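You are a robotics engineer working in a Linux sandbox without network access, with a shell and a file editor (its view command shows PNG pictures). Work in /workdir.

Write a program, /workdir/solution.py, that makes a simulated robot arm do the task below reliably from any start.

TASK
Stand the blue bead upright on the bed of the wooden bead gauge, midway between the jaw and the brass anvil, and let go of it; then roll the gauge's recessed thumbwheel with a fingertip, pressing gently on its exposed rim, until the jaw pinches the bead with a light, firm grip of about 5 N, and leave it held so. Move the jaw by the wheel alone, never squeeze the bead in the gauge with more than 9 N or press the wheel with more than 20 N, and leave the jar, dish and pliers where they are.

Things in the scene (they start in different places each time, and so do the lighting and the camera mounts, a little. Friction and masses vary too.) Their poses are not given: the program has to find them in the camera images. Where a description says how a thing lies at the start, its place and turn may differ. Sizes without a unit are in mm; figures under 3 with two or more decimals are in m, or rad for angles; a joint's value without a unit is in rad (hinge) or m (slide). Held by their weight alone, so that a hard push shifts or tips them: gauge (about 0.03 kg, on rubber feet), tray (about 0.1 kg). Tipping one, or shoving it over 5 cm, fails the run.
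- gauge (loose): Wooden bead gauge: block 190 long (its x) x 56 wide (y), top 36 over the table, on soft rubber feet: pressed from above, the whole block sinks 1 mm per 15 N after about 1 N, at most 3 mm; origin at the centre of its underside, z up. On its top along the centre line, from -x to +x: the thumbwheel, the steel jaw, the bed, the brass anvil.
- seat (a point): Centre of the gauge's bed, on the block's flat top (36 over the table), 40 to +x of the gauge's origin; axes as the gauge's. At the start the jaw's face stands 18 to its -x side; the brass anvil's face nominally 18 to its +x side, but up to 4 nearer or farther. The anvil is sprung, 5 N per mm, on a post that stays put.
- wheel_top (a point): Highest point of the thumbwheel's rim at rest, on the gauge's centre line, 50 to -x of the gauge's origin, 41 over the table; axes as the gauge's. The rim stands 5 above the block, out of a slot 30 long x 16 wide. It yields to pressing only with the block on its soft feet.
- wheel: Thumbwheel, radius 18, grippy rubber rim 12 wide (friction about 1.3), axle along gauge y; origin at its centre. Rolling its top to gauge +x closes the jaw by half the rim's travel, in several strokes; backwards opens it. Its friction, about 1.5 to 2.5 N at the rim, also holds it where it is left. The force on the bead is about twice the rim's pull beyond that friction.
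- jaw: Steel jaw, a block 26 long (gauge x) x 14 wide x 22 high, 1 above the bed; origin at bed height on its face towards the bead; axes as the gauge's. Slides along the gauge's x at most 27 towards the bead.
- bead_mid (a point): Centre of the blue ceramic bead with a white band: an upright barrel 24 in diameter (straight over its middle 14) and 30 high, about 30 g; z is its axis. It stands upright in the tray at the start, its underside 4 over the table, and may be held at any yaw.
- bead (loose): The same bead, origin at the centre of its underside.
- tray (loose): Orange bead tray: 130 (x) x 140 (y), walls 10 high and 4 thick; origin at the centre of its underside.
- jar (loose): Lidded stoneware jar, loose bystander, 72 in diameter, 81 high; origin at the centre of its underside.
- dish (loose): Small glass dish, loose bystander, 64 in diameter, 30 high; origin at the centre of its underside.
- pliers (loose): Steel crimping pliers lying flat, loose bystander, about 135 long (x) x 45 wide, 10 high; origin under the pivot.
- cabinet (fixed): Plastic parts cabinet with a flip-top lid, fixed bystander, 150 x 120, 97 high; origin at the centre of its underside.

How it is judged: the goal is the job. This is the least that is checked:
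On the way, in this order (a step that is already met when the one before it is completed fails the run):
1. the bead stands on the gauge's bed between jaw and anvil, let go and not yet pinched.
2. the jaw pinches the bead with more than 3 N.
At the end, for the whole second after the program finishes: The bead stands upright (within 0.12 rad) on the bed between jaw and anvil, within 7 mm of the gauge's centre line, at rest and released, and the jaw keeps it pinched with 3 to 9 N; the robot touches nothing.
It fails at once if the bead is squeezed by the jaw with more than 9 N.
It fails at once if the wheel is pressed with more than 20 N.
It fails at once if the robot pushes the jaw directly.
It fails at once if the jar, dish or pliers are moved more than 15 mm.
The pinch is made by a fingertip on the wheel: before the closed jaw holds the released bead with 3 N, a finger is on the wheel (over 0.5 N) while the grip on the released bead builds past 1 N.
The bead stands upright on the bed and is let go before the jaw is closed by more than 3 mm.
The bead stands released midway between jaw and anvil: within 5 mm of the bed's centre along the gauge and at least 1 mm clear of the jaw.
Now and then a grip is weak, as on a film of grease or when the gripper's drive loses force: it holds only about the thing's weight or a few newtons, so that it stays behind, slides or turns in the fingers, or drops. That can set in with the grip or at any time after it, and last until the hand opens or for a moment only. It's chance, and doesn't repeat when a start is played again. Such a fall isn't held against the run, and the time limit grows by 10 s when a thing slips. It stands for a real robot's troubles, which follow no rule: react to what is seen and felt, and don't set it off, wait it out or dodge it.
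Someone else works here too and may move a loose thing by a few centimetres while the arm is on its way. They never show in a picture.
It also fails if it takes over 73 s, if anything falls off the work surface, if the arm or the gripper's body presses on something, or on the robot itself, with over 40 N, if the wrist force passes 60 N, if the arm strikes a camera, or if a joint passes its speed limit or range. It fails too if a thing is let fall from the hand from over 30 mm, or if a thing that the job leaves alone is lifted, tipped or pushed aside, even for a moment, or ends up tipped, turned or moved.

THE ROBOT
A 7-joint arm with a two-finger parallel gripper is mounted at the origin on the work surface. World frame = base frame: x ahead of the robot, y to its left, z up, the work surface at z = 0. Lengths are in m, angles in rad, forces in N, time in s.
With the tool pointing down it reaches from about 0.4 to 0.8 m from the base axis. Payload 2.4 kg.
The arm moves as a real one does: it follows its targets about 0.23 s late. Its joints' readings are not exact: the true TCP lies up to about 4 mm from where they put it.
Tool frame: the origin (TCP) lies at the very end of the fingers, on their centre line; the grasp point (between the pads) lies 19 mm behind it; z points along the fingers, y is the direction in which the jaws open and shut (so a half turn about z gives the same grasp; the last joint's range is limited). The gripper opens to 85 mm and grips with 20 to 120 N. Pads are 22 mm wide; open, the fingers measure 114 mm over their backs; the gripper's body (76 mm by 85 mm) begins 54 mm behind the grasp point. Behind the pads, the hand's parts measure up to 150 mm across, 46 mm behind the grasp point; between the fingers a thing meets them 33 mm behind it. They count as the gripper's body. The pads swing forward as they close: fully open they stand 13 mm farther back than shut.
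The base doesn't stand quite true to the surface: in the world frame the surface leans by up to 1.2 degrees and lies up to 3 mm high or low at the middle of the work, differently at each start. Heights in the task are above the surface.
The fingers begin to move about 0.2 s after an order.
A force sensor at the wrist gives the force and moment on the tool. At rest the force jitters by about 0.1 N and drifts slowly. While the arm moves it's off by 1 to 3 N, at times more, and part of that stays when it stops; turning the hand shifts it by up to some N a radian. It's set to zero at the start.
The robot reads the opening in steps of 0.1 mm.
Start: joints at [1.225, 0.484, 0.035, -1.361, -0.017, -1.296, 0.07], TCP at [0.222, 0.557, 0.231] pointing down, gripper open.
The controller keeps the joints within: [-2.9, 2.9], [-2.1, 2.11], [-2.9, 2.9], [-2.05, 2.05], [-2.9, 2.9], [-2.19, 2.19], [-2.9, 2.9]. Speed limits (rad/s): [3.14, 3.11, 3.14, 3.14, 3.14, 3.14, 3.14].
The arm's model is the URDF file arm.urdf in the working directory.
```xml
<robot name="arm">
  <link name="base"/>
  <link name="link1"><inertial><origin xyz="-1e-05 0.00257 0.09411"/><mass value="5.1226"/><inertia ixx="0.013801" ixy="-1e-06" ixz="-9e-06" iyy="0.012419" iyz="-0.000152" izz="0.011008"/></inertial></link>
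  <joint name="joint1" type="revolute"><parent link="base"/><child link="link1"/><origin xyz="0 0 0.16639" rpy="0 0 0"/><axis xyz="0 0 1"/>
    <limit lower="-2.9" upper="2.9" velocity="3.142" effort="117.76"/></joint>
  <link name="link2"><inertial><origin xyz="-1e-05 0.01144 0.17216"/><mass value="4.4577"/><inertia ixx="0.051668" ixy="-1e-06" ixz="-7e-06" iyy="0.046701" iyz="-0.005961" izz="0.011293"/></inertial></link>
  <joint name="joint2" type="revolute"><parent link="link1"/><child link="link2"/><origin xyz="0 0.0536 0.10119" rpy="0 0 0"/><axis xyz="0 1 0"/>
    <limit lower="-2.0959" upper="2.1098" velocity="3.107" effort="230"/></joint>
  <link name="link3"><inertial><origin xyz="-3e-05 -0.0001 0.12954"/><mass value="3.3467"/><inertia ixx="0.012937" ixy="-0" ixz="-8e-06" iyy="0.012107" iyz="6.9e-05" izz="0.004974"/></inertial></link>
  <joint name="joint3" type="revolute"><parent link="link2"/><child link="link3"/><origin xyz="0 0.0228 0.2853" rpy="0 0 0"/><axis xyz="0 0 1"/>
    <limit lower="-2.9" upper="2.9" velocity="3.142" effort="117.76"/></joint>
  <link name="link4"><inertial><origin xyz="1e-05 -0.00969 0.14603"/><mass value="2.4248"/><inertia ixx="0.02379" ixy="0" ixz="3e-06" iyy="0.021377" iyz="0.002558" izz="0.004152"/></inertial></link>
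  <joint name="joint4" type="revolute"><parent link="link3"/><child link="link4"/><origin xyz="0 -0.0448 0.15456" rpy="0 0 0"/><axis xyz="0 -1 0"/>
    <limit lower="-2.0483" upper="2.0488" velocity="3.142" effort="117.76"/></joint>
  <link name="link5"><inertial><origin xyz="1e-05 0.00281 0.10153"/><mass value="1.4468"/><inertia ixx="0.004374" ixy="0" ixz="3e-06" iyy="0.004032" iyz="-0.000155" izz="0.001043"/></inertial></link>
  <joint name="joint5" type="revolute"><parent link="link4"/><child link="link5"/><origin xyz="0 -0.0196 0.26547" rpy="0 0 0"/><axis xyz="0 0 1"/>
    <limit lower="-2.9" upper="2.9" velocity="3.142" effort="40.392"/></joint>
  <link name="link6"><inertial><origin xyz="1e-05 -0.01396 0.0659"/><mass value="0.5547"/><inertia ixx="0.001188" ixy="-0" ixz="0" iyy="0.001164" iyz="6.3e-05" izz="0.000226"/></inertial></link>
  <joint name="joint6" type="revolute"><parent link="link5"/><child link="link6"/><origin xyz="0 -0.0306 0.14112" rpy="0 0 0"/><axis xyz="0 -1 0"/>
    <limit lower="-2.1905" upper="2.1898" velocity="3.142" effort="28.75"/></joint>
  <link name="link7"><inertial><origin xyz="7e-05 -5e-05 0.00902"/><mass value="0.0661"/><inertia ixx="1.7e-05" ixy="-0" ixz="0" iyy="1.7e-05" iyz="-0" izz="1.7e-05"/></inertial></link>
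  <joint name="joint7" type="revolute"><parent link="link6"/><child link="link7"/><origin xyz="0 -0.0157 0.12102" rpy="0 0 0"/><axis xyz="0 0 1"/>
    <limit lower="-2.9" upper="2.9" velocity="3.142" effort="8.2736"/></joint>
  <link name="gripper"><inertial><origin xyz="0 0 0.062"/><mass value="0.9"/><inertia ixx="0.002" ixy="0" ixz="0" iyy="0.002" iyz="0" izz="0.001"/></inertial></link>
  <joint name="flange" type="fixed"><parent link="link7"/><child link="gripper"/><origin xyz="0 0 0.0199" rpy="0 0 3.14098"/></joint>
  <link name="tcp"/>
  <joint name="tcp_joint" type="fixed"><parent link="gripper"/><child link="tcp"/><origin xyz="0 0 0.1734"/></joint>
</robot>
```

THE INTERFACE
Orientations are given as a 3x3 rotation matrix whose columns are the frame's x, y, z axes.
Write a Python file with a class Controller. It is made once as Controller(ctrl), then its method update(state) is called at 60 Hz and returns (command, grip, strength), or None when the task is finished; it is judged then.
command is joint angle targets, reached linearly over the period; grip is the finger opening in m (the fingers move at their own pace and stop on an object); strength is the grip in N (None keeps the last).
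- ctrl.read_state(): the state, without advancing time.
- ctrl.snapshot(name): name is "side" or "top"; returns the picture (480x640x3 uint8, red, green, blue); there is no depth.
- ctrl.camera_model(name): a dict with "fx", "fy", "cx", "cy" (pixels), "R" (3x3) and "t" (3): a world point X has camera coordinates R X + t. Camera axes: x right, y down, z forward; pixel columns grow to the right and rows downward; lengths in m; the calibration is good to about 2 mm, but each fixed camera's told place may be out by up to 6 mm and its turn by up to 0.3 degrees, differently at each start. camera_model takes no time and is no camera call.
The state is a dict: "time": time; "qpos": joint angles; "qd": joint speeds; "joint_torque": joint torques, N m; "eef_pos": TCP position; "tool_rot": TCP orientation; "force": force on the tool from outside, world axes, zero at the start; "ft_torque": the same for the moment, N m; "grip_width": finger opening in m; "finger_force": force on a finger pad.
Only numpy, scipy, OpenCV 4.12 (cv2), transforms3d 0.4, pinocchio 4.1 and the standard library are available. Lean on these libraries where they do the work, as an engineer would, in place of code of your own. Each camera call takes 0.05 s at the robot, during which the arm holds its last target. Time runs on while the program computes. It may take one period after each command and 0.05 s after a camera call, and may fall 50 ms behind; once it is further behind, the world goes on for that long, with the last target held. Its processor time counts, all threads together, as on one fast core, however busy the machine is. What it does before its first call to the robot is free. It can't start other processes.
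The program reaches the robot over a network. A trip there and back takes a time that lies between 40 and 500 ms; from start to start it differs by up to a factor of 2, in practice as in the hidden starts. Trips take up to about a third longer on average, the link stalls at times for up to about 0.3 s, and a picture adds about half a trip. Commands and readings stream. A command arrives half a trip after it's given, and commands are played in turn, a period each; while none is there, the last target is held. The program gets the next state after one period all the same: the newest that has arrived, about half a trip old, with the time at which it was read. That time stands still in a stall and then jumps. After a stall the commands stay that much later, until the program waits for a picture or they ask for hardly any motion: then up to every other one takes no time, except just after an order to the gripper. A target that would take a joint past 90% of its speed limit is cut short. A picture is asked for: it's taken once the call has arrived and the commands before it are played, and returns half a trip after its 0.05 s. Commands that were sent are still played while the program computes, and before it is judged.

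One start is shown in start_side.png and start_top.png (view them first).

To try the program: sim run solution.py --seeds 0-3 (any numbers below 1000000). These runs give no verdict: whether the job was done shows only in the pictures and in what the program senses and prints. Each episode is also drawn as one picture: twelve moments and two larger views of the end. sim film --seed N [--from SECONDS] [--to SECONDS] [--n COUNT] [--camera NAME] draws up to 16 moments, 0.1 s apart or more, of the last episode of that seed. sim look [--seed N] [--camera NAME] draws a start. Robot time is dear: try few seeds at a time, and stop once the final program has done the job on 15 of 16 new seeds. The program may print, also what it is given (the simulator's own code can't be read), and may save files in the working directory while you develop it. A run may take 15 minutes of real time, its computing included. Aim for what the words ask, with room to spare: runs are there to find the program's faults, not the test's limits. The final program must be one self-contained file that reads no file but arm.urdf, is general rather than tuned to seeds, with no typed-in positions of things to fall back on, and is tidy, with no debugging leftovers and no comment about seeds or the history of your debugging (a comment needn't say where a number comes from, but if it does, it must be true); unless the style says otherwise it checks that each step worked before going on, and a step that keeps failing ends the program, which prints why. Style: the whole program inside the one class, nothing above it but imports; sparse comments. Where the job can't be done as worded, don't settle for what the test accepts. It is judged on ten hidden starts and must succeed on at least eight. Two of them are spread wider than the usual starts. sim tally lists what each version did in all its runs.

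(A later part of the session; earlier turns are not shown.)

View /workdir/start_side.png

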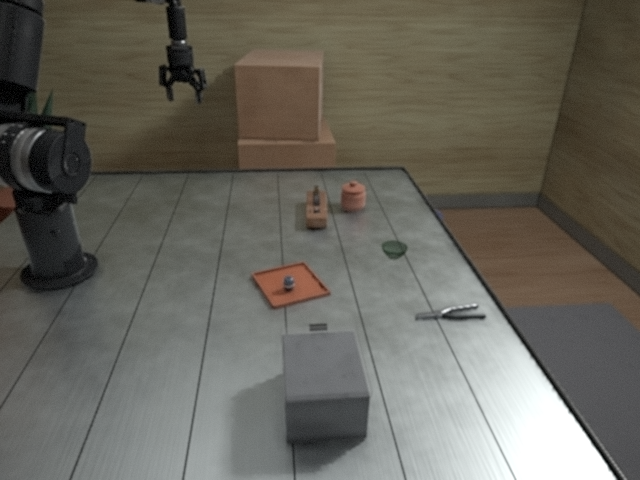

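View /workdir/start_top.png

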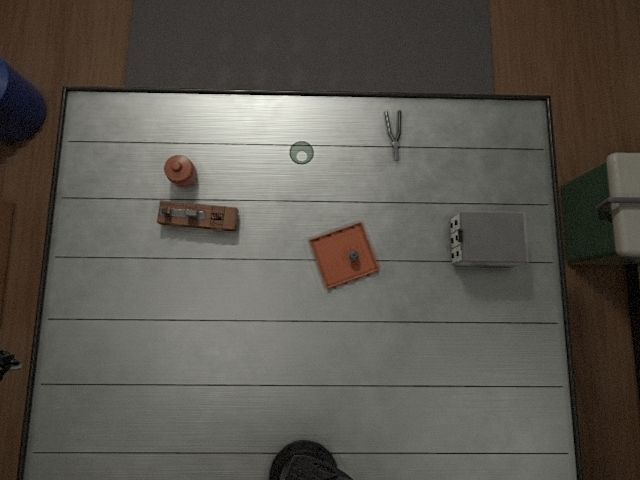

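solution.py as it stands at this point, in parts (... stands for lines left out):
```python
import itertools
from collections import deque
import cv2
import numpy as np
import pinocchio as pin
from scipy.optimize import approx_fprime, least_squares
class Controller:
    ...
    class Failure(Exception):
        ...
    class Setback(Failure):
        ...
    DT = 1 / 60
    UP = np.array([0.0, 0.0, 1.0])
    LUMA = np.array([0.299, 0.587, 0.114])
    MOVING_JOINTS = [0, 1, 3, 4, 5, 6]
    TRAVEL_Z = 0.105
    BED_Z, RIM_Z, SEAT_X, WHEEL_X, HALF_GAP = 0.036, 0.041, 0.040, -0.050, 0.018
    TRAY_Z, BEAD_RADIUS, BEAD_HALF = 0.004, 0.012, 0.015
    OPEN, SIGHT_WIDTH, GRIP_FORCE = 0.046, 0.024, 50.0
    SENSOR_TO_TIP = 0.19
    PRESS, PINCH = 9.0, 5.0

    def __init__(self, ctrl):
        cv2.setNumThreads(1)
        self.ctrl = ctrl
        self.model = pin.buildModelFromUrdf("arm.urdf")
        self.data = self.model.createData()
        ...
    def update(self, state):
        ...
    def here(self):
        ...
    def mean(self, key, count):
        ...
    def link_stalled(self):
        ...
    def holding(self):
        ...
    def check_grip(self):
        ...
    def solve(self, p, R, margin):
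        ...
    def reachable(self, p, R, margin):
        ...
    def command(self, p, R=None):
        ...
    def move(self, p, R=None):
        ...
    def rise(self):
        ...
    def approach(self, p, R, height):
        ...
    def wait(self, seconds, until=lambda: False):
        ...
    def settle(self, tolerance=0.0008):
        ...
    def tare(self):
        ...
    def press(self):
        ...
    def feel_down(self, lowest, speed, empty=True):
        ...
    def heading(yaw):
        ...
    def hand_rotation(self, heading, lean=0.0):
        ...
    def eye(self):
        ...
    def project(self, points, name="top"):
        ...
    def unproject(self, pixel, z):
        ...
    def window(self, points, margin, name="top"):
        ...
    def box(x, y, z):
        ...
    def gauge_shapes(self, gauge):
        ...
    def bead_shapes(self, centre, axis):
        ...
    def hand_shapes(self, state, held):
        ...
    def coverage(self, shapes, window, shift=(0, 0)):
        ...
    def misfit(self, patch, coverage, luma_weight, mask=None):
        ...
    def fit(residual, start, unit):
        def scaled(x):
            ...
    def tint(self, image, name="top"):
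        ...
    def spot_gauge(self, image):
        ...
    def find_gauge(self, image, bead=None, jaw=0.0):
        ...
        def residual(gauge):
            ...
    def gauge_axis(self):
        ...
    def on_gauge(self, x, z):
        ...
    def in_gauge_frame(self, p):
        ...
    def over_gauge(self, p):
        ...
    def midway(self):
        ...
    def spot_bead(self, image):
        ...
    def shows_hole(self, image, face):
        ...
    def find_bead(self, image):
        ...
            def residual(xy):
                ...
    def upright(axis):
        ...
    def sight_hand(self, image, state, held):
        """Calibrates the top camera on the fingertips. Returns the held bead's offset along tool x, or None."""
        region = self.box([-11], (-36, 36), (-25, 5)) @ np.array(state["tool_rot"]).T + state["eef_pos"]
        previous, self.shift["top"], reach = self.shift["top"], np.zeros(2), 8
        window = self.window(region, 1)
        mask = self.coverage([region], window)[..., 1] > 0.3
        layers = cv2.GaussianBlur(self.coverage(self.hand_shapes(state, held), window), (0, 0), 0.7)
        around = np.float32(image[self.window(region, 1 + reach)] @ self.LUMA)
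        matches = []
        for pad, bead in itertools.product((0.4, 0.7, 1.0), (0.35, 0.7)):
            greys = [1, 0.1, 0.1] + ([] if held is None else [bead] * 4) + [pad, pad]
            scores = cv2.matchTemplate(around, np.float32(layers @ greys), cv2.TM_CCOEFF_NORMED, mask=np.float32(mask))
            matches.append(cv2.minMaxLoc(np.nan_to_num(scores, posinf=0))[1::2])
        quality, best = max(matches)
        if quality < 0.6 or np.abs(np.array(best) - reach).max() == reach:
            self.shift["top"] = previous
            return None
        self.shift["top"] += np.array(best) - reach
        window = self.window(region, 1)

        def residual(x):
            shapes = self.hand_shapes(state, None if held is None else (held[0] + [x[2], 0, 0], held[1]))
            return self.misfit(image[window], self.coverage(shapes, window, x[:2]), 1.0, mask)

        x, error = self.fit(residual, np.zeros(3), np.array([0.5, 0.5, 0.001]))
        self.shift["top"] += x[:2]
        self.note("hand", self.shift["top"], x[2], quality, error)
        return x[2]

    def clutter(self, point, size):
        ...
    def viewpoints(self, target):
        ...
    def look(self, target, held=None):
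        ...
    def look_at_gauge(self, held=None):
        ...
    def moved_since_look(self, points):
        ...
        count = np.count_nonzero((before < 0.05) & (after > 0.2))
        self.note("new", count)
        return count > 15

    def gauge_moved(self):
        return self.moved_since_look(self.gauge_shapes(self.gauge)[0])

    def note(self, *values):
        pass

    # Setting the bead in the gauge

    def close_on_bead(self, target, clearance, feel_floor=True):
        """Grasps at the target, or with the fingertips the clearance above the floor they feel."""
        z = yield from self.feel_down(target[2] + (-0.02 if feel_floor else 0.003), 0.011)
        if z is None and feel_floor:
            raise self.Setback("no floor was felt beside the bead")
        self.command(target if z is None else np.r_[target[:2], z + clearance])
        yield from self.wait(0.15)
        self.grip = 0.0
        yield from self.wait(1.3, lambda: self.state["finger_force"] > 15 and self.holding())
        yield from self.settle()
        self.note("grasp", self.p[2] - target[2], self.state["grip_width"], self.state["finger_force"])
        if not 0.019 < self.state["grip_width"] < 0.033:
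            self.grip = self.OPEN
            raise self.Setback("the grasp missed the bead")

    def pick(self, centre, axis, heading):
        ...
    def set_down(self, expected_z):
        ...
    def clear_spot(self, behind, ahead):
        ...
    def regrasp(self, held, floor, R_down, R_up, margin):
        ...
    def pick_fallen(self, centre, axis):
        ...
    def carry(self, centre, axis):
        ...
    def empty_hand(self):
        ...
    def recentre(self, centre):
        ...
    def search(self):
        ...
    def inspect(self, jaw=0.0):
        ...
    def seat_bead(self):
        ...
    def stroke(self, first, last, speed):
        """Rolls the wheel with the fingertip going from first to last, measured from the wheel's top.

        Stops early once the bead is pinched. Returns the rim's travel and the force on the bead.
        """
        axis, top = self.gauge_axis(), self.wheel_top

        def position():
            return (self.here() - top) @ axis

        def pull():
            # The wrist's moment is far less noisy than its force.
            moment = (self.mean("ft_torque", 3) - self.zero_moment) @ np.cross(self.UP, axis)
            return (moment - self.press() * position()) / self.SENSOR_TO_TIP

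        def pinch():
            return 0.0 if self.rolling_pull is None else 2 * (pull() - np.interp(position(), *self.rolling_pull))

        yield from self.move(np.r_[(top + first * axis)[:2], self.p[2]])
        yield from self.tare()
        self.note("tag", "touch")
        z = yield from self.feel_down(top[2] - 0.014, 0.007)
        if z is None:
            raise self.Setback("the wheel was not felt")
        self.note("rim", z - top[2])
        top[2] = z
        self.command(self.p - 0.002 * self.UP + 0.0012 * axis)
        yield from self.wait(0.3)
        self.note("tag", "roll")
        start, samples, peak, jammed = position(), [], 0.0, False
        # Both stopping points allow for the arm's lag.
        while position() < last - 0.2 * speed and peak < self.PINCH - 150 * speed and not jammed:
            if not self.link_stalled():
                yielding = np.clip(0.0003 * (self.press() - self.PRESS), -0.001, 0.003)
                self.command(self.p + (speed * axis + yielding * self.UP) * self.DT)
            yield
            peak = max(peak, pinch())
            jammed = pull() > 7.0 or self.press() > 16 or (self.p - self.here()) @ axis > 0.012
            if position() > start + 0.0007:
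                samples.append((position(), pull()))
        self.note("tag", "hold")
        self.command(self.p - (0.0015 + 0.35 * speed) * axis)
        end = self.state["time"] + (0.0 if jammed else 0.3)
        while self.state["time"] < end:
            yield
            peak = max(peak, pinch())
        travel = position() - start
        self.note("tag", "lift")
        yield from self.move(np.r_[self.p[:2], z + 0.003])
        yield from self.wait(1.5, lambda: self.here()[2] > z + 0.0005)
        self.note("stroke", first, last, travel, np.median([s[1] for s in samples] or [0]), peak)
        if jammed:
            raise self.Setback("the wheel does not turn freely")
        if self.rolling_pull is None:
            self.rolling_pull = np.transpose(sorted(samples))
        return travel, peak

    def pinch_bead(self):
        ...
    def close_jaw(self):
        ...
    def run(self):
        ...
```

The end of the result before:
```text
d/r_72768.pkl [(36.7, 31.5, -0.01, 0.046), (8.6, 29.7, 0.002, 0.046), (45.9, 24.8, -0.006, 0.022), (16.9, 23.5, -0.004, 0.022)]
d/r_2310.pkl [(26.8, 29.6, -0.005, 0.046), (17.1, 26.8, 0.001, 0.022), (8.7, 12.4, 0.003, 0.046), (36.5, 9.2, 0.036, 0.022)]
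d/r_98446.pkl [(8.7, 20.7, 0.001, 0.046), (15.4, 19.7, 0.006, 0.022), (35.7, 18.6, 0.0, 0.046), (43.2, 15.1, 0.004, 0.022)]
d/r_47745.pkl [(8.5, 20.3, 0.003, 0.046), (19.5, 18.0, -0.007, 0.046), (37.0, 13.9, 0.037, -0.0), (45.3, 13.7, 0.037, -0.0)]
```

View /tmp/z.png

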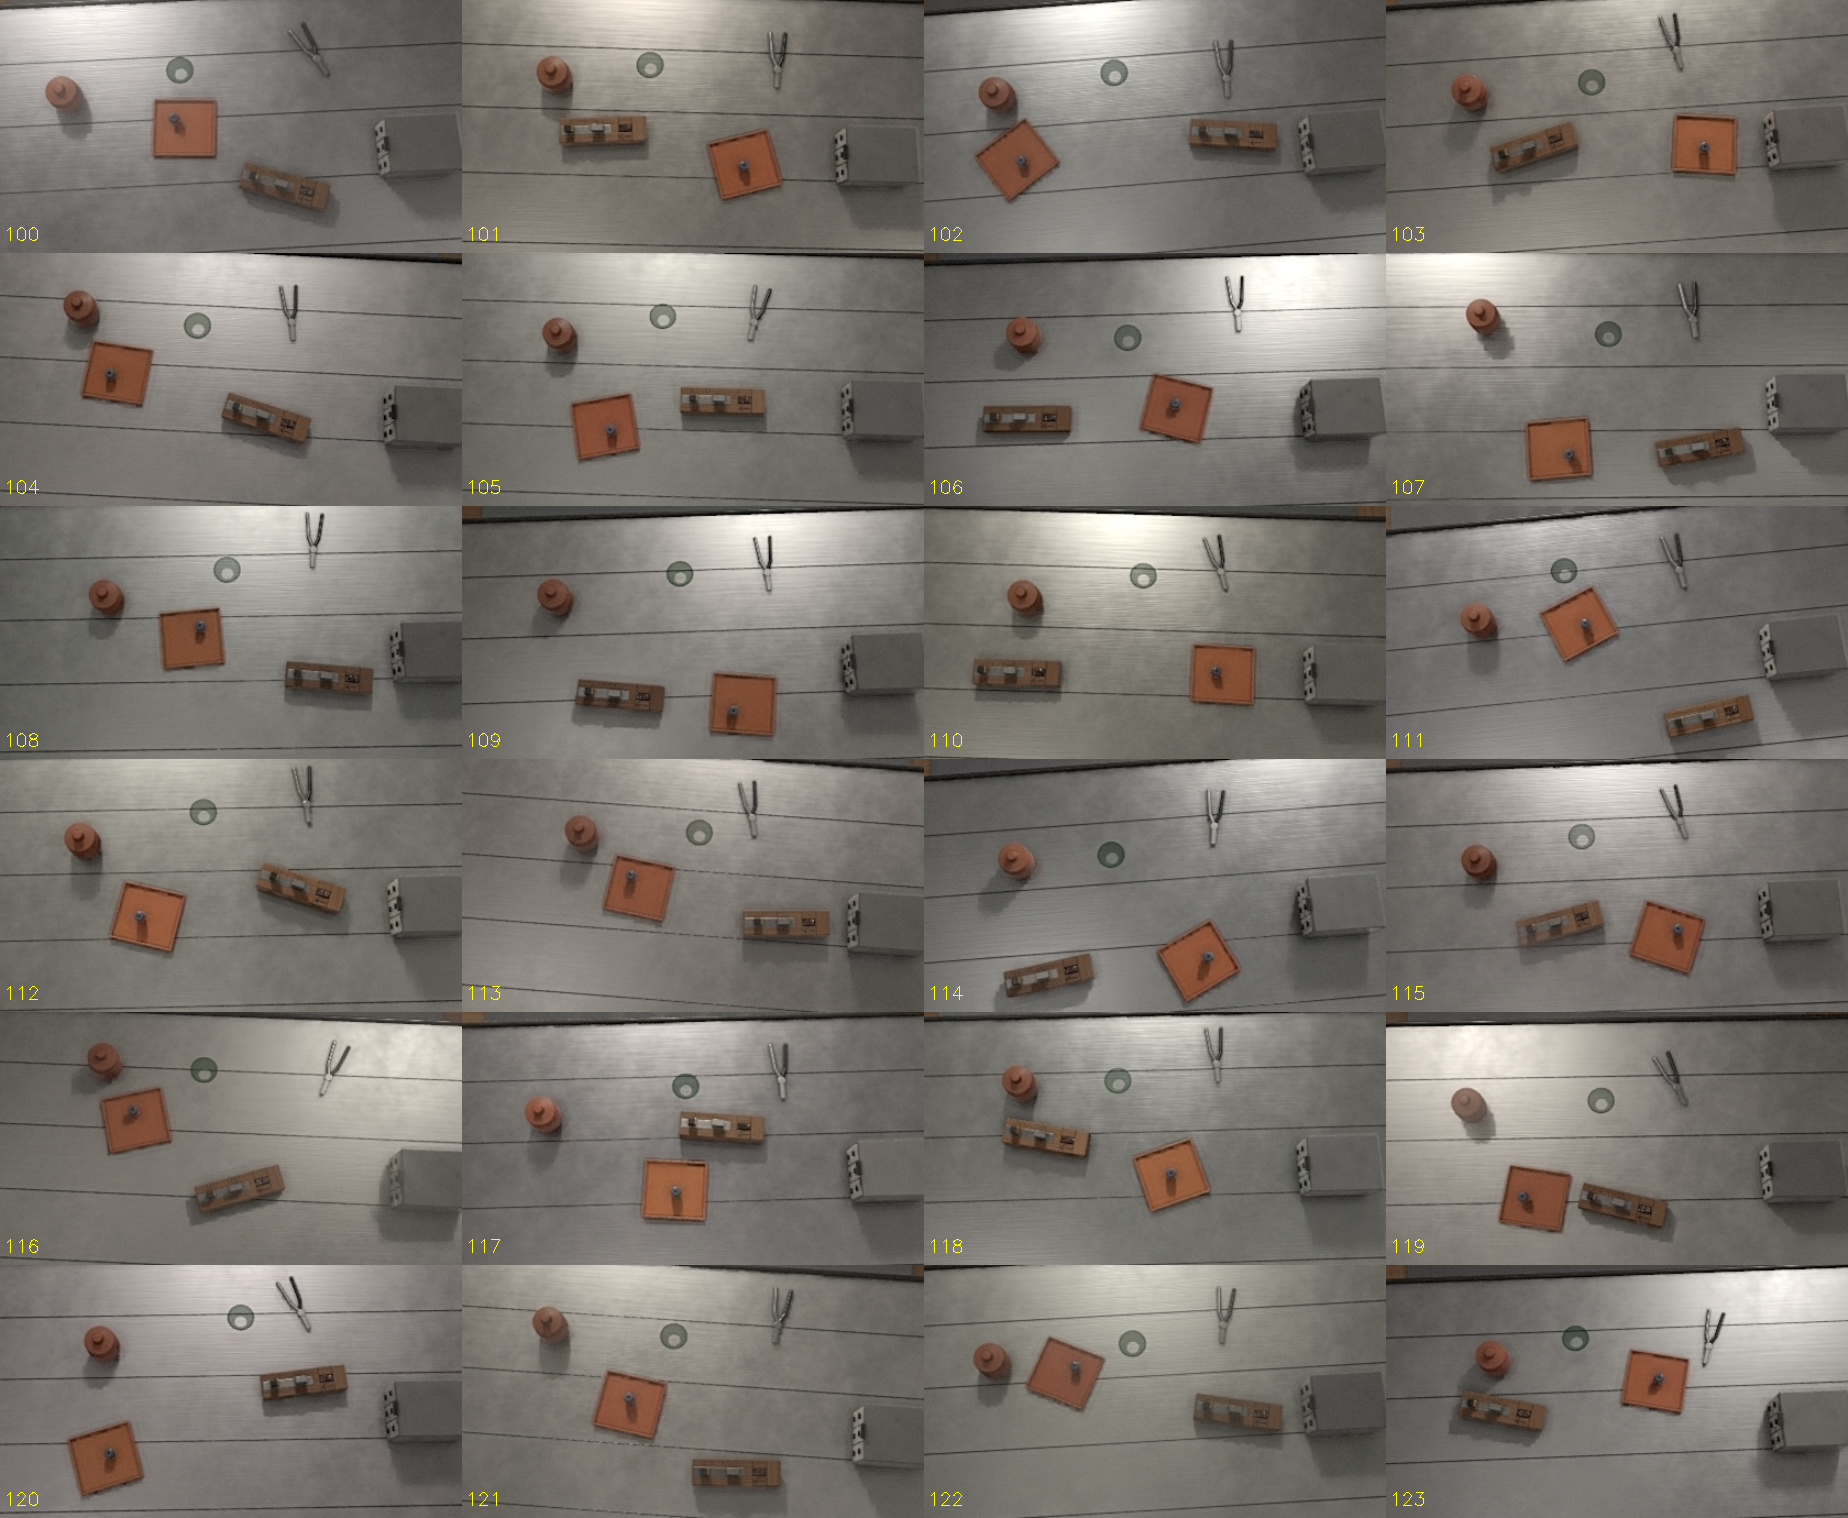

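```bash
cd /workdir; cp solution.py with_notes.py; python3 - <<'E'
import re
s=open('solution.py').read()
def rep(a,b):
    global s
    assert a in s,a
    s=s.replace(a,b)
rep('else 0.003), 0.011)','else 0.003), 0.008)')
rep('self.feel_down(top[2] - 0.014, 0.007)','self.feel_down(top[2] - 0.014, 0.005)')
rep('''        top[2] = z
        self.command(self.p - 0.002 * self.UP + 0.0012 * axis)
''','''        top[2] = z + self.press() / self.RIM_STIFFNESS
        self.command(np.r_[self.p[:2], top[2] - 0.0018] + 0.0012 * axis)
''')
rep('np.r_[self.p[:2], z + 0.003]','np.r_[self.p[:2], top[2] + 0.003]'); rep('self.here()[2] > z + 0.0005','self.here()[2] > top[2] + 0.0005')
rep('    SENSOR_TO_TIP = 0.19\n','    SENSOR_TO_TIP, RIM_STIFFNESS = 0.19, 7000.0\n')
rep('''    def note(self, *values):
        pass

''','')
s=re.sub(r'\n *self\.note\(.*','',s)
rep('x, error = self.fit(residual, np.zeros(3), np.array([0.5','x, _ = self.fit(residual, np.zeros(3), np.array([0.5')
rep('''                else:
                    return
''','''                else:
                    print(f"The bead stands {1000 * (x - self.midway()):+.1f} mm from midway, {1000 * y:+.1f} mm off the centre line.")
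                    return
''')
open('solution.py','w').write(s)
E
cat -n solution.py
```

```text
     1	import itertools
     2	from collections import deque
     3	
     4	import cv2
     5	import numpy as np
     6	import pinocchio as pin
     7	from scipy.optimize import approx_fprime, least_squares
     8	
     9	
    10	class Controller:
    11	    """Stands the bead in the gauge and pinches it by rolling the thumbwheel."""
    12	
    13	    class Failure(Exception):
    14	        """Ends the program."""
    15	
    16	    class Setback(Failure):
    17	        """A step went wrong but can be tried again."""
    18	
    19	    DT = 1 / 60
    20	    UP = np.array([0.0, 0.0, 1.0])
    21	    LUMA = np.array([0.299, 0.587, 0.114])
    22	    MOVING_JOINTS = [0, 1, 3, 4, 5, 6]
    23	    TRAVEL_Z = 0.105
    24	    BED_Z, RIM_Z, SEAT_X, WHEEL_X, HALF_GAP = 0.036, 0.041, 0.040, -0.050, 0.018
    25	    TRAY_Z, BEAD_RADIUS, BEAD_HALF = 0.004, 0.012, 0.015
    26	    OPEN, SIGHT_WIDTH, GRIP_FORCE = 0.046, 0.024, 50.0
    27	    SENSOR_TO_TIP, RIM_STIFFNESS = 0.19, 7000.0
    28	    PRESS, PINCH = 9.0, 5.0
    29	
    30	    def __init__(self, ctrl):
    31	        cv2.setNumThreads(1)
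    32	        self.ctrl = ctrl
    33	        self.model = pin.buildModelFromUrdf("arm.urdf")
    34	        self.data = self.model.createData()
    35	        self.tcp = self.model.getFrameId("tcp")
    36	        self.cameras = {name: ctrl.camera_model(name) for name in ("top", "side")}
    37	        self.shift = {name: np.zeros(2) for name in self.cameras}
    38	        self.history = deque(maxlen=12)
    39	        self.grip = self.SIGHT_WIDTH
    40	        self.table_z = 0.0
    41	        self.gauge = self.rolling_pull = None
    42	        self.may_have_fallen = False
    43	        self.task = self.run()
    44	
    45	    def update(self, state):
    46	        self.state = state
    47	        self.history.append(state)
    48	        try:
    49	            next(self.task)
    50	        except StopIteration:
    51	            return None
    52	        return self.q, self.grip, self.GRIP_FORCE
    53	
    54	    # Sensing and motion
    55	
    56	    def here(self):
    57	        return np.array(self.state["eef_pos"])
    58	
    59	    def mean(self, key, count):
    60	        return np.mean([state[key] for state in list(self.history)[-count:]], axis=0)
    61	
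    62	    def link_stalled(self):
    63	        return self.history[-4]["time"] == self.state["time"]
    64	
    65	    def holding(self):
    66	        return self.grip == 0 and 0.012 < self.state["grip_width"] < 0.033
    67	
    68	    def check_grip(self):
    69	        if not self.holding():
    70	            raise self.Setback("the bead slipped from the fingers")
    71	
    72	    def solve(self, p, R, margin):
    73	        """Joint angles for the pose that keep the margin from their limits, or None."""
    74	        q = self.q.copy()
    75	        for _ in range(30):
    76	            pin.framesForwardKinematics(self.model, self.data, q)
    77	            pose = self.data.oMf[self.tcp]
    78	            error = np.r_[p - pose.translation, pin.log3(R @ pose.rotation.T)]
    79	            if np.abs(error).max() < 1e-6:
    80	                return q if np.all(np.abs(q) < self.model.upperPositionLimit - margin) else None
    81	            J = pin.computeFrameJacobian(self.model, self.data, q, self.tcp, pin.LOCAL_WORLD_ALIGNED)
    82	            step = np.linalg.lstsq(J[:, self.MOVING_JOINTS], error, rcond=None)[0]
    83	            q[self.MOVING_JOINTS] += step / max(1.0, np.abs(step).max() / 0.3)
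    84	        return None
    85	
    86	    def reachable(self, p, R, margin):
    87	        q = self.solve(p, R, margin)
    88	        return q is not None and abs(q[3]) > 0.25
    89	
    90	    def command(self, p, R=None):
    91	        R = self.R if R is None else R
    92	        q = self.solve(p, R, margin=-0.02)
    93	        if q is None:
    94	            raise self.Failure(f"the arm cannot reach {np.round(p, 3)}")
    95	        limit = self.model.upperPositionLimit - 0.02
    96	        self.q, self.p, self.R = np.clip(q, -limit, limit), np.array(p), R
    97	
    98	    def move(self, p, R=None):
    99	        """A smooth move that swings round the base rather than cutting close to it."""
   100	        R0 = self.R
   101	        turn = pin.log3((R0 if R is None else R) @ R0.T)
   102	        length = np.linalg.norm(p - self.p)
   103	        if length + np.linalg.norm(turn) < 1e-6:
   104	            return
   105	        speed = 0.27 if self.holding() else 0.45
   106	        duration = max(0.2 + length / speed, 2.2 * np.sqrt(length), 0.2 + 1.1 * np.linalg.norm(turn))
   107	        start, end = (np.array([np.hypot(x, y), np.arctan2(y, x), z]) for x, y, z in (self.p, p))
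   108	        for u in np.linspace(0, 1, int(duration / self.DT) + 1)[1:]:
   109	            s = u**3 * (10 - 15 * u + 6 * u**2)
   110	            radius, azimuth, z = start + s * (end - start)
   111	            self.command(np.array([radius * np.cos(azimuth), radius * np.sin(azimuth), z]), pin.exp3(s * turn) @ R0)
   112	            yield
   113	
   114	    def rise(self):
   115	        yield from self.move(np.r_[self.p[:2], max(self.p[2], self.TRAVEL_Z)])
   116	
   117	    def approach(self, p, R, height):
   118	        """Stops at the height above p. At the edge of the arm's reach, the hand leans a little."""
   119	        above = np.r_[p[:2], self.TRAVEL_Z]
   120	        tangent = self.heading(np.arctan2(p[1], p[0]) + np.pi / 2)
   121	        leans = (pin.exp3(angle * tangent) @ R for angle in (0, 0.03, -0.03, 0.06, -0.06, 0.1, -0.1))
   122	        R = next((R for R in leans if self.reachable(p, R, 0.035) and self.reachable(above, R, 0.035)), None)
   123	        if R is None:
   124	            raise self.Failure(f"the hand cannot reach down to {np.round(p, 3)}")
   125	        yield from self.rise()
   126	        yield from self.move(above, R)
   127	        yield from self.move(p + height * self.UP)
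   128	
   129	    def wait(self, seconds, until=lambda: False):
   130	        end = self.state["time"] + seconds
   131	        while self.state["time"] < end and not until():
   132	            yield
   133	
   134	    def settle(self, tolerance=0.0008):
   135	        yield from self.wait(1.5, lambda: np.linalg.norm(self.here() - self.p) < tolerance)
   136	
   137	    def tare(self):
   138	        yield from self.settle()
   139	        yield from self.wait(0.12)
   140	        self.zero_force, self.zero_moment = self.mean("force", 7), self.mean("ft_torque", 7)
   141	
   142	    def press(self):
   143	        return self.mean("force", 3)[2] - self.zero_force[2]
   144	
   145	    def feel_down(self, lowest, speed, empty=True):
   146	        """Lowers the hand until it meets something. Returns the TCP's height there, or None."""
   147	        while self.here()[2] > lowest:
   148	            if self.press() > 3.5 or (empty and self.state["finger_force"] > 0.4):
   149	                self.command(np.r_[self.p[:2], self.here()[2]])
   150	                return self.here()[2]
   151	            lead = self.here()[2] - self.p[2]
   152	            if lead < 0.4 * speed + 0.001 and not self.link_stalled():
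   153	                self.command(self.p - self.UP * speed * self.DT)
   154	            yield
   155	        return None
   156	
   157	    @staticmethod
   158	    def heading(yaw):
   159	        return np.array([np.cos(yaw), np.sin(yaw), 0])
   160	
   161	    def hand_rotation(self, heading, lean=0.0):
   162	        """Tool x along the heading, the wrist leaning that way by the given angle."""
   163	        return pin.exp3(lean * np.cross(self.UP, heading)) @ np.c_[heading, np.cross(heading, self.UP), -self.UP]
   164	
   165	    # Cameras and shape models
   166	
   167	    def eye(self):
   168	        camera = self.cameras["top"]
   169	        return -np.array(camera["R"]).T @ camera["t"]
   170	
   171	    def project(self, points, name="top"):
   172	        camera = self.cameras[name]
   173	        c = points @ np.array(camera["R"]).T + camera["t"]
   174	        return c[..., :2] / c[..., 2:] * [camera["fx"], camera["fy"]] + [camera["cx"], camera["cy"]] + self.shift[name]
   175	
   176	    def unproject(self, pixel, z):
   177	        camera, eye = self.cameras["top"], self.eye()
   178	        xy = (pixel - self.shift["top"] - [camera["cx"], camera["cy"]]) / [camera["fx"], camera["fy"]]
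   179	        ray = np.r_[xy, 1.0] @ camera["R"]
   180	        return eye + ray * (z - eye[2]) / ray[2]
   181	
   182	    def window(self, points, margin, name="top"):
   183	        pixels = self.project(points, name)
   184	        low = np.clip(np.floor(pixels.min(axis=0)) - margin, 0, [636, 476]).astype(int)
   185	        high = np.clip(np.ceil(pixels.max(axis=0)) + margin, 4, [640, 480]).astype(int)
   186	        return np.s_[low[1]:high[1], low[0]:high[0]]
   187	
   188	    @staticmethod
   189	    def box(x, y, z):
   190	        """Corners in m of a box given in mm."""
   191	        return np.array(list(itertools.product(x, y, z))) / 1000
   192	
   193	    def gauge_shapes(self, gauge):
   194	        """Block, top, slot and steel bed, then the sides and tops of jaw, post and anvil."""
   195	        x, y, yaw, anvil, jaw = gauge
   196	        a, j, box = 58 + 1000 * anvil, 22 + 1000 * jaw, self.box
   197	        shapes = [
   198	            box((-95, 95), (-28, 28), (3, 36)), box((-95, 95), (-28, 28), [36]),
   199	            box((-65, -35), (-8, 8), [36]), box((-18, 93), (-10, 10), [36]),
   200	            box((j - 26, j), (-7, 7), (37, 59)), box((j - 26, j), (-7, 7), [59]),
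   201	            box((a + 6, a + 19), (-9, 9), (36, 53)), box((a, a + 5), (-9, 9), (36, 58)),
   202	            box((a + 6, a + 19), (-9, 9), [53]), box((a, a + 5), (-9, 9), [58]),
   203	        ]
   204	        return [shape @ pin.exp3(yaw * self.UP).T + [x, y, self.table_z] for shape in shapes]
   205	
   206	    def bead_shapes(self, centre, axis):
   207	        """Far end, white band, near end and hole."""
   208	        axis = axis * np.copysign(1, axis @ (self.eye() - centre))
   209	        angles = np.linspace(0, 2 * np.pi, 14, endpoint=False)
   210	        circle = np.c_[np.cos(angles), np.sin(angles)] @ np.linalg.svd(axis[None])[2][1:]
   211	        slices = [[(-15, 8), (-12, 10.5), (-7, 12), (-2, 12)], [(-2, 12), (2, 12)],
   212	                  [(2, 12), (7, 12), (12, 10.5), (15, 8)], [(15, 3)]]
   213	        return [centre + np.vstack([h * axis + r * circle for h, r in rings]) / 1000 for rings in slices]
   214	
   215	    def hand_shapes(self, state, held):
   216	        """The fingers' backs, the bead if it is held, and the pads with their blunt corners."""
   217	        p, R = np.array(state["eef_pos"]), np.array(state["tool_rot"])
   218	        spans = [side * (500 * state["grip_width"] + np.array([0, 7.3, 12.6])) for side in (-1, 1)]
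   219	        backs = [self.box((-8, 8), y[1:], (-37.5, -9.3)) for y in spans]
   220	        pads = [np.vstack([self.box((-11, 11), y[:2], (-37.5, -3.3)), self.box((-7.7, 7.7), y[:2], [0])]) for y in spans]
   221	        bead = [] if held is None else self.bead_shapes(p + R @ held[0], R @ held[1])
   222	        return [shape @ R.T + p for shape in backs] + bead + [shape @ R.T + p for shape in pads]
   223	
   224	    def coverage(self, shapes, window, shift=(0, 0)):
   225	        """Each pixel's share of the background and of each convex shape, later shapes in front."""
   226	        rows, columns = np.mgrid[window]
   227	        pixels = np.stack([columns.ravel(), rows.ravel()])
   228	        free, layers = np.ones(rows.size), []
   229	        for shape in shapes[::-1]:
   230	            hull = cv2.convexHull((self.project(shape) + shift).astype(np.float32))[:, 0].astype(float)
   231	            edges = np.roll(hull, -1, axis=0) - hull
   232	            normals = edges[:, ::-1] * [1, -1] / np.linalg.norm(edges, axis=1)[:, None]
   233	            distance = (normals @ pixels - (normals * hull).sum(axis=1)[:, None]).max(axis=0)
   234	            layers.append(np.clip(0.5 - distance, 0, 1) * free)
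   235	            free = free - layers[-1]
   236	        return np.stack([free] + layers[::-1], axis=-1).reshape(*rows.shape, -1)
   237	
   238	    def misfit(self, patch, coverage, luma_weight, mask=None):
   239	        """What is left of the patch once every layer is given its best hue and brightness."""
   240	        mask = np.ones(patch.shape[:2], bool) if mask is None else mask
   241	        luma = (patch @ self.LUMA)[..., None]
   242	        # Hue is blurred more than brightness in these pictures, but shadows hardly change it.
   243	        channels = [(coverage * luma, 1.95, patch[..., ::2] - luma, 1.0), (coverage, 0.7, luma, luma_weight)]
   244	        parts = []
   245	        for basis, blur, seen, weight in channels:
   246	            A, y = cv2.GaussianBlur(basis, (0, 0), blur)[mask], seen[mask]
   247	            colours = np.linalg.solve(A.T @ A + 1e-6 * np.eye(A.shape[1]), A.T @ y)
   248	            parts.append(weight * (y - A @ colours).ravel())
   249	        return np.concatenate(parts)
   250	
   251	    @staticmethod
   252	    def fit(residual, start, unit):
   253	        def scaled(x):
   254	            return residual(start + x * unit)
   255	
   256	        result = least_squares(scaled, np.zeros(len(start)), jac=lambda x: approx_fprime(x, scaled, 0.1),
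   257	                               loss="soft_l1", f_scale=3.0, ftol=1e-3, max_nfev=12)
   258	        return start + result.x * unit, np.sqrt(np.mean(result.fun**2))
   259	
   260	    # Perception
   261	
   262	    def tint(self, image, name="top"):
   263	        """Red against blue over the work area: positive on wood and tray, negative on the bead."""
   264	        corners = np.array([[0.15, -0.52, 0], [0.87, -0.52, 0], [0.87, 0.52, 0], [0.15, 0.52, 0]])
   265	        area = cv2.fillConvexPoly(np.zeros(image.shape[:2], np.uint8), self.project(corners, name).astype(np.int32), 1)
   266	        image = image.astype(np.float32)
   267	        luma = cv2.GaussianBlur(cv2.cvtColor(image, cv2.COLOR_RGB2GRAY), (0, 0), 2.2)
   268	        red = image[..., 0] - image[..., 2]
   269	        red -= luma * np.median((red / (luma + 1))[area > 0][::7])
   270	        sharp = 2.5 * cv2.GaussianBlur(red, (0, 0), 1.2) - 1.5 * cv2.GaussianBlur(red, (0, 0), 2.5)
   271	        return sharp / (luma + 40) * area
   272	
   273	    def spot_gauge(self, image):
   274	        """Rough x, y and yaw, up to a half turn, from a plan of the table searched for a wooden bar."""
   275	        cell, size = 0.004, 281
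   276	        y, x = np.meshgrid(-0.56 + cell * np.arange(size), cell * np.arange(size))
   277	        pixels = self.project(np.dstack([x, y, np.full_like(x, 0.025)])).astype(np.float32)
   278	        plan = cv2.remap(np.clip(self.tint(image), 0, 0.25), pixels, None, cv2.INTER_LINEAR)
< truncated lines 279-478 >
...auge(centre))
   479	        if not self.may_have_fallen:
   480	            self.table_z += self.p[2] - target[2]
   481	        return np.array([0, 0, -depth]), axis @ self.R
   482	
   483	    def set_down(self, expected_z):
   484	        """Lowers the bead until it bears on something, and only then lets go. Returns the height's error."""
   485	        z = yield from self.feel_down(expected_z - 0.018, 0.008, empty=False)
   486	        if z is None:
   487	            self.check_grip()
   488	            raise self.Failure("nothing was felt under the bead")
   489	        yield from self.wait(0.1)
   490	        self.grip = self.OPEN
   491	        yield from self.wait(2.0, lambda: self.state["grip_width"] > 0.036)
   492	        return z - expected_z
   493	
   494	    def clear_spot(self, behind, ahead):
   495	        """A place on the bare table, and the tangent there, with this much room along the tangent."""
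   496	        edges = cv2.morphologyEx(cv2.medianBlur(self.scene, 5), cv2.MORPH_GRADIENT, np.ones((3, 3))).max(axis=2)
   497	        along, across = np.mgrid[-behind:ahead:0.003, -0.08:0.08:0.003]
   498	        spots = []
   499	        for radius, azimuth in itertools.product((0.46, 0.51, 0.56, 0.62), np.arange(-0.7, 0.71, 0.07)):
   500	            spot, tangent = radius * self.heading(azimuth) + self.table_z * self.UP, self.heading(azimuth + np.pi / 2)
   501	            points = spot + along[..., None] * tangent + across[..., None] * self.heading(azimuth)
   502	            seen = cv2.remap(edges, np.float32(self.project(points)), None, cv2.INTER_NEAREST)
   503	            spots.append((np.mean(seen > 14) + 0.05 * np.linalg.norm(spot - self.on_gauge(0, 0)), spot, tangent))
   504	        return min(spots, key=lambda spot: spot[0])[1:]
   505	
   506	    def regrasp(self, held, floor, R_down, R_up, margin):
   507	        """Sets the held bead on the floor point and takes it again with the hand turned. Returns the new hold."""
   508	        axis = R_down @ held[1]
   509	        centre = floor + (self.BEAD_HALF if abs(axis[2]) > 0.5 else self.BEAD_RADIUS) * self.UP
   510	        target = centre - R_down @ held[0]
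   511	        yield from self.move(np.r_[target[:2], self.p[2]], R_down)
   512	        yield from self.move(target + margin * self.UP)
   513	        yield from self.tare()
   514	        self.check_grip()
   515	        error = yield from self.set_down(target[2])
   516	        floor[2] += error
   517	        target = centre + error * self.UP + 0.007 * R_up[:, 2]
   518	        yield from self.move(self.p + 0.007 * self.UP)
   519	        yield from self.move(target + 0.005 * self.UP, R_up)
   520	        yield from self.tare()
   521	        yield from self.close_on_bead(target, 0.003, feel_floor=abs(axis[2]) < 0.5)
   522	        return np.array([0, 0, -0.007]), axis @ R_up
   523	
   524	    def pick_fallen(self, centre, axis):
   525	        """Moves a lying or upturned bead into the clear and takes it at a slant, ready to be swung hole up."""
   526	        lying = abs(axis[2]) < 0.5
   527	        if lying and self.over_gauge(centre) and abs(axis @ self.gauge_axis()) < 0.8:
   528	            raise self.Failure("the bead lies across the gauge, where the fingers would push the jaw")
   529	        heading = axis if lying else self.gauge_axis()
   530	        heading = heading * np.copysign(1, heading @ self.heading(np.arctan2(centre[1], centre[0]) + 1.1))
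   531	        in_hand, axis = yield from self.pick(centre, axis, heading)
   532	        if lying:
   533	            image, offset = yield from self.look(centre, (in_hand, axis))
   534	            in_hand[0] += offset
   535	            near_end = self.here() + np.array(self.state["tool_rot"]) @ (in_hand - [self.BEAD_HALF, 0, 0])
   536	            side = -1 if self.shows_hole(image, near_end) else 1
   537	            axis = np.array([side, 0.0, 0.0])
   538	            spot, tangent = self.clear_spot(*(0.05, 0.16)[::side])
   539	        else:
   540	            side = -1
   541	            spot, tangent = self.clear_spot(0.16, 0.16)
   542	            yield from self.rise()
   543	        straight, slanted, opposite = (self.hand_rotation(tangent, lean * np.pi / 4) for lean in (0, side, -side))
   544	        held = yield from self.regrasp((in_hand, axis), spot, straight, slanted, 0.013)
   545	        if not lying:
   546	            yield from self.move(self.p + 0.015 * self.UP)
   547	            held = yield from self.regrasp(held, spot, opposite, slanted, 0.007)
   548	        return held
   549	
   550	    def carry(self, centre, axis):
   551	        # A small offset in the hand comes from the arm's own error, which repeats at the gauge and cancels.
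   552	        if self.upright(axis):
   553	            held, harmless = (yield from self.pick(centre, axis, self.gauge_axis())), 0.003
   554	        else:
   555	            held, harmless = (yield from self.pick_fallen(centre, axis)), 0.01
   556	        for _ in range(3):
   557	            image, offset = yield from self.look_at_gauge(held)
   558	            self.find_gauge(image)
   559	            R = self.hand_rotation(self.gauge_axis(), np.arctan2(-held[1][0], -held[1][2]))
   560	            in_hand = held[0] + [offset - np.clip(offset, -harmless, harmless), 0, 0]
   561	            target = self.on_gauge(self.midway(), self.BED_Z + self.BEAD_HALF) - R @ in_hand
   562	            yield from self.approach(target, R, 0.038)
   563	            if not self.gauge_moved():
   564	                break
   565	        else:
   566	            raise self.Setback("the gauge keeps moving")
   567	        yield from self.tare()
   568	        self.check_grip()
   569	        if (yield from self.feel_down(target[2] + 0.014, 0.018, empty=False)) is not None:
   570	            raise self.Setback("the bead caught on the jaw or anvil")
   571	        self.table_z += yield from self.set_down(target[2])
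   572	
   573	    def empty_hand(self):
   574	        if self.holding():
   575	            spot, tangent = self.clear_spot(0.06, 0.06)
   576	            yield from self.approach(spot + 0.005 * self.UP, self.hand_rotation(tangent), 0.022)
   577	            yield from self.tare()
   578	            yield from self.set_down(spot[2] + 0.005)
   579	        self.grip = self.OPEN
   580	        yield from self.wait(0.6)
   581	
   582	    def recentre(self, centre):
   583	        yield from self.pick(centre, self.UP, self.gauge_axis())
   584	        z = self.p[2]
   585	        yield from self.move(self.p + 0.005 * self.UP)
   586	        yield from self.move(np.r_[self.on_gauge(self.midway(), 0)[:2], self.p[2]])
   587	        yield from self.tare()
   588	        yield from self.set_down(z)
   589	
   590	    def search(self):
   591	        """Finds the bead from where the arm is or, failing that, with the arm out of the way."""
   592	        yield from self.rise()
   593	        yield from self.settle(0.005)
   594	        try:
   595	            return self.spot_bead(self.ctrl.snapshot("top"))[0]
   596	        except self.Setback:
   597	            yield from self.move(*self.home)
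   598	            yield from self.settle(0.02)
   599	            return self.spot_bead(self.ctrl.snapshot("top"))[0]
   600	
   601	    def inspect(self, jaw=0.0):
   602	        """Measures the gauge and the bead on it, and returns the bead."""
   603	        image, _ = yield from self.look_at_gauge()
   604	        self.find_gauge(image, (self.spot_bead(image)[0], self.UP), jaw)
   605	        return self.find_bead(image)
   606	
   607	    def seat_bead(self):
   608	        centre, reason = self.spot_bead(self.scene)[0], None
   609	        for _ in range(5):
   610	            try:
   611	                if centre is None:
   612	                    centre = yield from self.search()
   613	                if self.over_gauge(centre):
   614	                    centre, axis = yield from self.inspect()
   615	                else:
   616	                    image, _ = yield from self.look(centre)
   617	                    centre, axis = self.find_bead(image)
   618	                x, y, _ = self.in_gauge_frame(centre)
   619	                if not self.upright(axis) or abs(x - self.midway()) > 0.012 or abs(y) > 0.015:
   620	                    yield from self.carry(centre, axis)
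   621	                elif abs(x - self.midway()) > 0.0025 or abs(x - self.SEAT_X) > 0.004 or abs(y) > 0.004:
   622	                    yield from self.recentre(centre)
   623	                else:
   624	                    print(f"The bead stands {1000 * (x - self.midway()):+.1f} mm from midway, {1000 * y:+.1f} mm off the centre line.")
   625	                    return
   626	                centre, reason = self.on_gauge(self.midway(), self.BED_Z), "it does not stand midway"
   627	            except self.Setback as setback:
   628	                print("Trying again:", setback)
   629	                centre, reason, self.may_have_fallen = None, setback, True
   630	                yield from self.empty_hand()
   631	        raise self.Failure(f"the bead could not be seated: {reason}")
   632	
   633	    # Rolling the wheel
   634	
   635	    def stroke(self, first, last, speed):
   636	        """Rolls the wheel with the fingertip going from first to last, measured from the wheel's top.
   637	
   638	        Stops early once the bead is pinched. Returns the rim's travel and the force on the bead.
   639	        """
   640	        axis, top = self.gauge_axis(), self.wheel_top
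   641	
   642	        def position():
   643	            return (self.here() - top) @ axis
   644	
   645	        def pull():
   646	            # The wrist's moment is far less noisy than its force.
   647	            moment = (self.mean("ft_torque", 3) - self.zero_moment) @ np.cross(self.UP, axis)
   648	            return (moment - self.press() * position()) / self.SENSOR_TO_TIP
   649	
   650	        def pinch():
   651	            return 0.0 if self.rolling_pull is None else 2 * (pull() - np.interp(position(), *self.rolling_pull))
   652	
   653	        yield from self.move(np.r_[(top + first * axis)[:2], self.p[2]])
   654	        yield from self.tare()
   655	        z = yield from self.feel_down(top[2] - 0.014, 0.005)
   656	        if z is None:
   657	            raise self.Setback("the wheel was not felt")
   658	        top[2] = z + self.press() / self.RIM_STIFFNESS
   659	        self.command(np.r_[self.p[:2], top[2] - 0.0018] + 0.0012 * axis)
   660	        yield from self.wait(0.3)
   661	        start, samples, peak, jammed = position(), [], 0.0, False
   662	        # Both stopping points allow for the arm's lag.
   663	        while position() < last - 0.2 * speed and peak < self.PINCH - 150 * speed and not jammed:
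   664	            if not self.link_stalled():
   665	                yielding = np.clip(0.0003 * (self.press() - self.PRESS), -0.001, 0.003)
   666	                self.command(self.p + (speed * axis + yielding * self.UP) * self.DT)
   667	            yield
   668	            peak = max(peak, pinch())
   669	            jammed = pull() > 7.0 or self.press() > 16 or (self.p - self.here()) @ axis > 0.012
   670	            if position() > start + 0.0007:
   671	                samples.append((position(), pull()))
   672	        self.command(self.p - (0.0015 + 0.35 * speed) * axis)
   673	        end = self.state["time"] + (0.0 if jammed else 0.3)
   674	        while self.state["time"] < end:
   675	            yield
   676	            peak = max(peak, pinch())
   677	        travel = position() - start
   678	        yield from self.move(np.r_[self.p[:2], top[2] + 0.003])
   679	        yield from self.wait(1.5, lambda: self.here()[2] > top[2] + 0.0005)
   680	        if jammed:
   681	            raise self.Setback("the wheel does not turn freely")
   682	        if self.rolling_pull is None:
   683	            self.rolling_pull = np.transpose(sorted(samples))
   684	        return travel, peak
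   685	
   686	    def pinch_bead(self):
   687	        """Closes the jaw in quick strokes until it is nearly there, then in slow ones."""
   688	        self.wheel_top = self.on_gauge(self.WHEEL_X, self.RIM_Z)
   689	        self.grip = 0.0
   690	        yield from self.approach(self.wheel_top - 0.006 * self.gauge_axis(), self.hand_rotation(self.gauge_axis()), 0.01)
   691	        if self.gauge_moved():
   692	            raise self.Setback("the gauge was moved")
   693	        closed = 2 * (self.HALF_GAP - self.BEAD_RADIUS) + self.gauge[3]
   694	        for _ in range(7):
   695	            quick = 2 * (closed - self.jaw) - 0.0018
   696	            if quick > 0.003:
   697	                length = quick / np.ceil(quick / 0.0135)
   698	                first = min(-length / 2, -0.004) - 0.0005
   699	                travel, force = yield from self.stroke(first, first + length, 0.007)
   700	            else:
   701	                travel, force = yield from self.stroke(-0.0045, 0.005, 0.003)
   702	            self.jaw += travel / 2
   703	            if force > self.PINCH - 0.8:
   704	                return force
   705	            if self.jaw > closed + 0.005:
   706	                break
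   707	        raise self.Setback("no pinch was felt")
   708	
   709	    def close_jaw(self):
   710	        self.jaw, reason = 0.0, None
   711	        for _ in range(3):
   712	            try:
   713	                force = yield from self.pinch_bead()
   714	            except self.Setback as setback:
   715	                print("Trying again:", setback)
   716	                force, reason = None, setback
   717	            centre, axis = yield from self.inspect(self.jaw)
   718	            x, y, _ = self.in_gauge_frame(centre)
   719	            gap = self.SEAT_X + self.HALF_GAP + self.gauge[3] - self.BEAD_RADIUS - x
   720	            if not self.upright(axis) or abs(y) > 0.007 or not self.over_gauge(centre):
   721	                raise self.Failure("the bead no longer stands between jaw and anvil")
   722	            if force is not None:
   723	                if gap < 0.003:
   724	                    return force
   725	                reason = "the bead is not against the anvil"
   726	            self.jaw = max(self.gauge[4], 0.0)
   727	        raise self.Failure(f"the bead could not be pinched: {reason}")
   728	
   729	    def run(self):
   730	        self.q, self.p, self.R = (np.array(self.state[key]) for key in ("qpos", "eef_pos", "tool_rot"))
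   731	        self.home = self.p, self.R
   732	        try:
   733	            self.scene = self.ctrl.snapshot("top")
   734	            self.find_gauge(self.scene)
   735	            yield from self.seat_bead()
   736	            force = yield from self.close_jaw()
   737	            print(f"Done: the jaw holds the bead with about {force:.1f} N.")
   738	        except self.Failure as failure:
   739	            print("Giving up:", failure)
```

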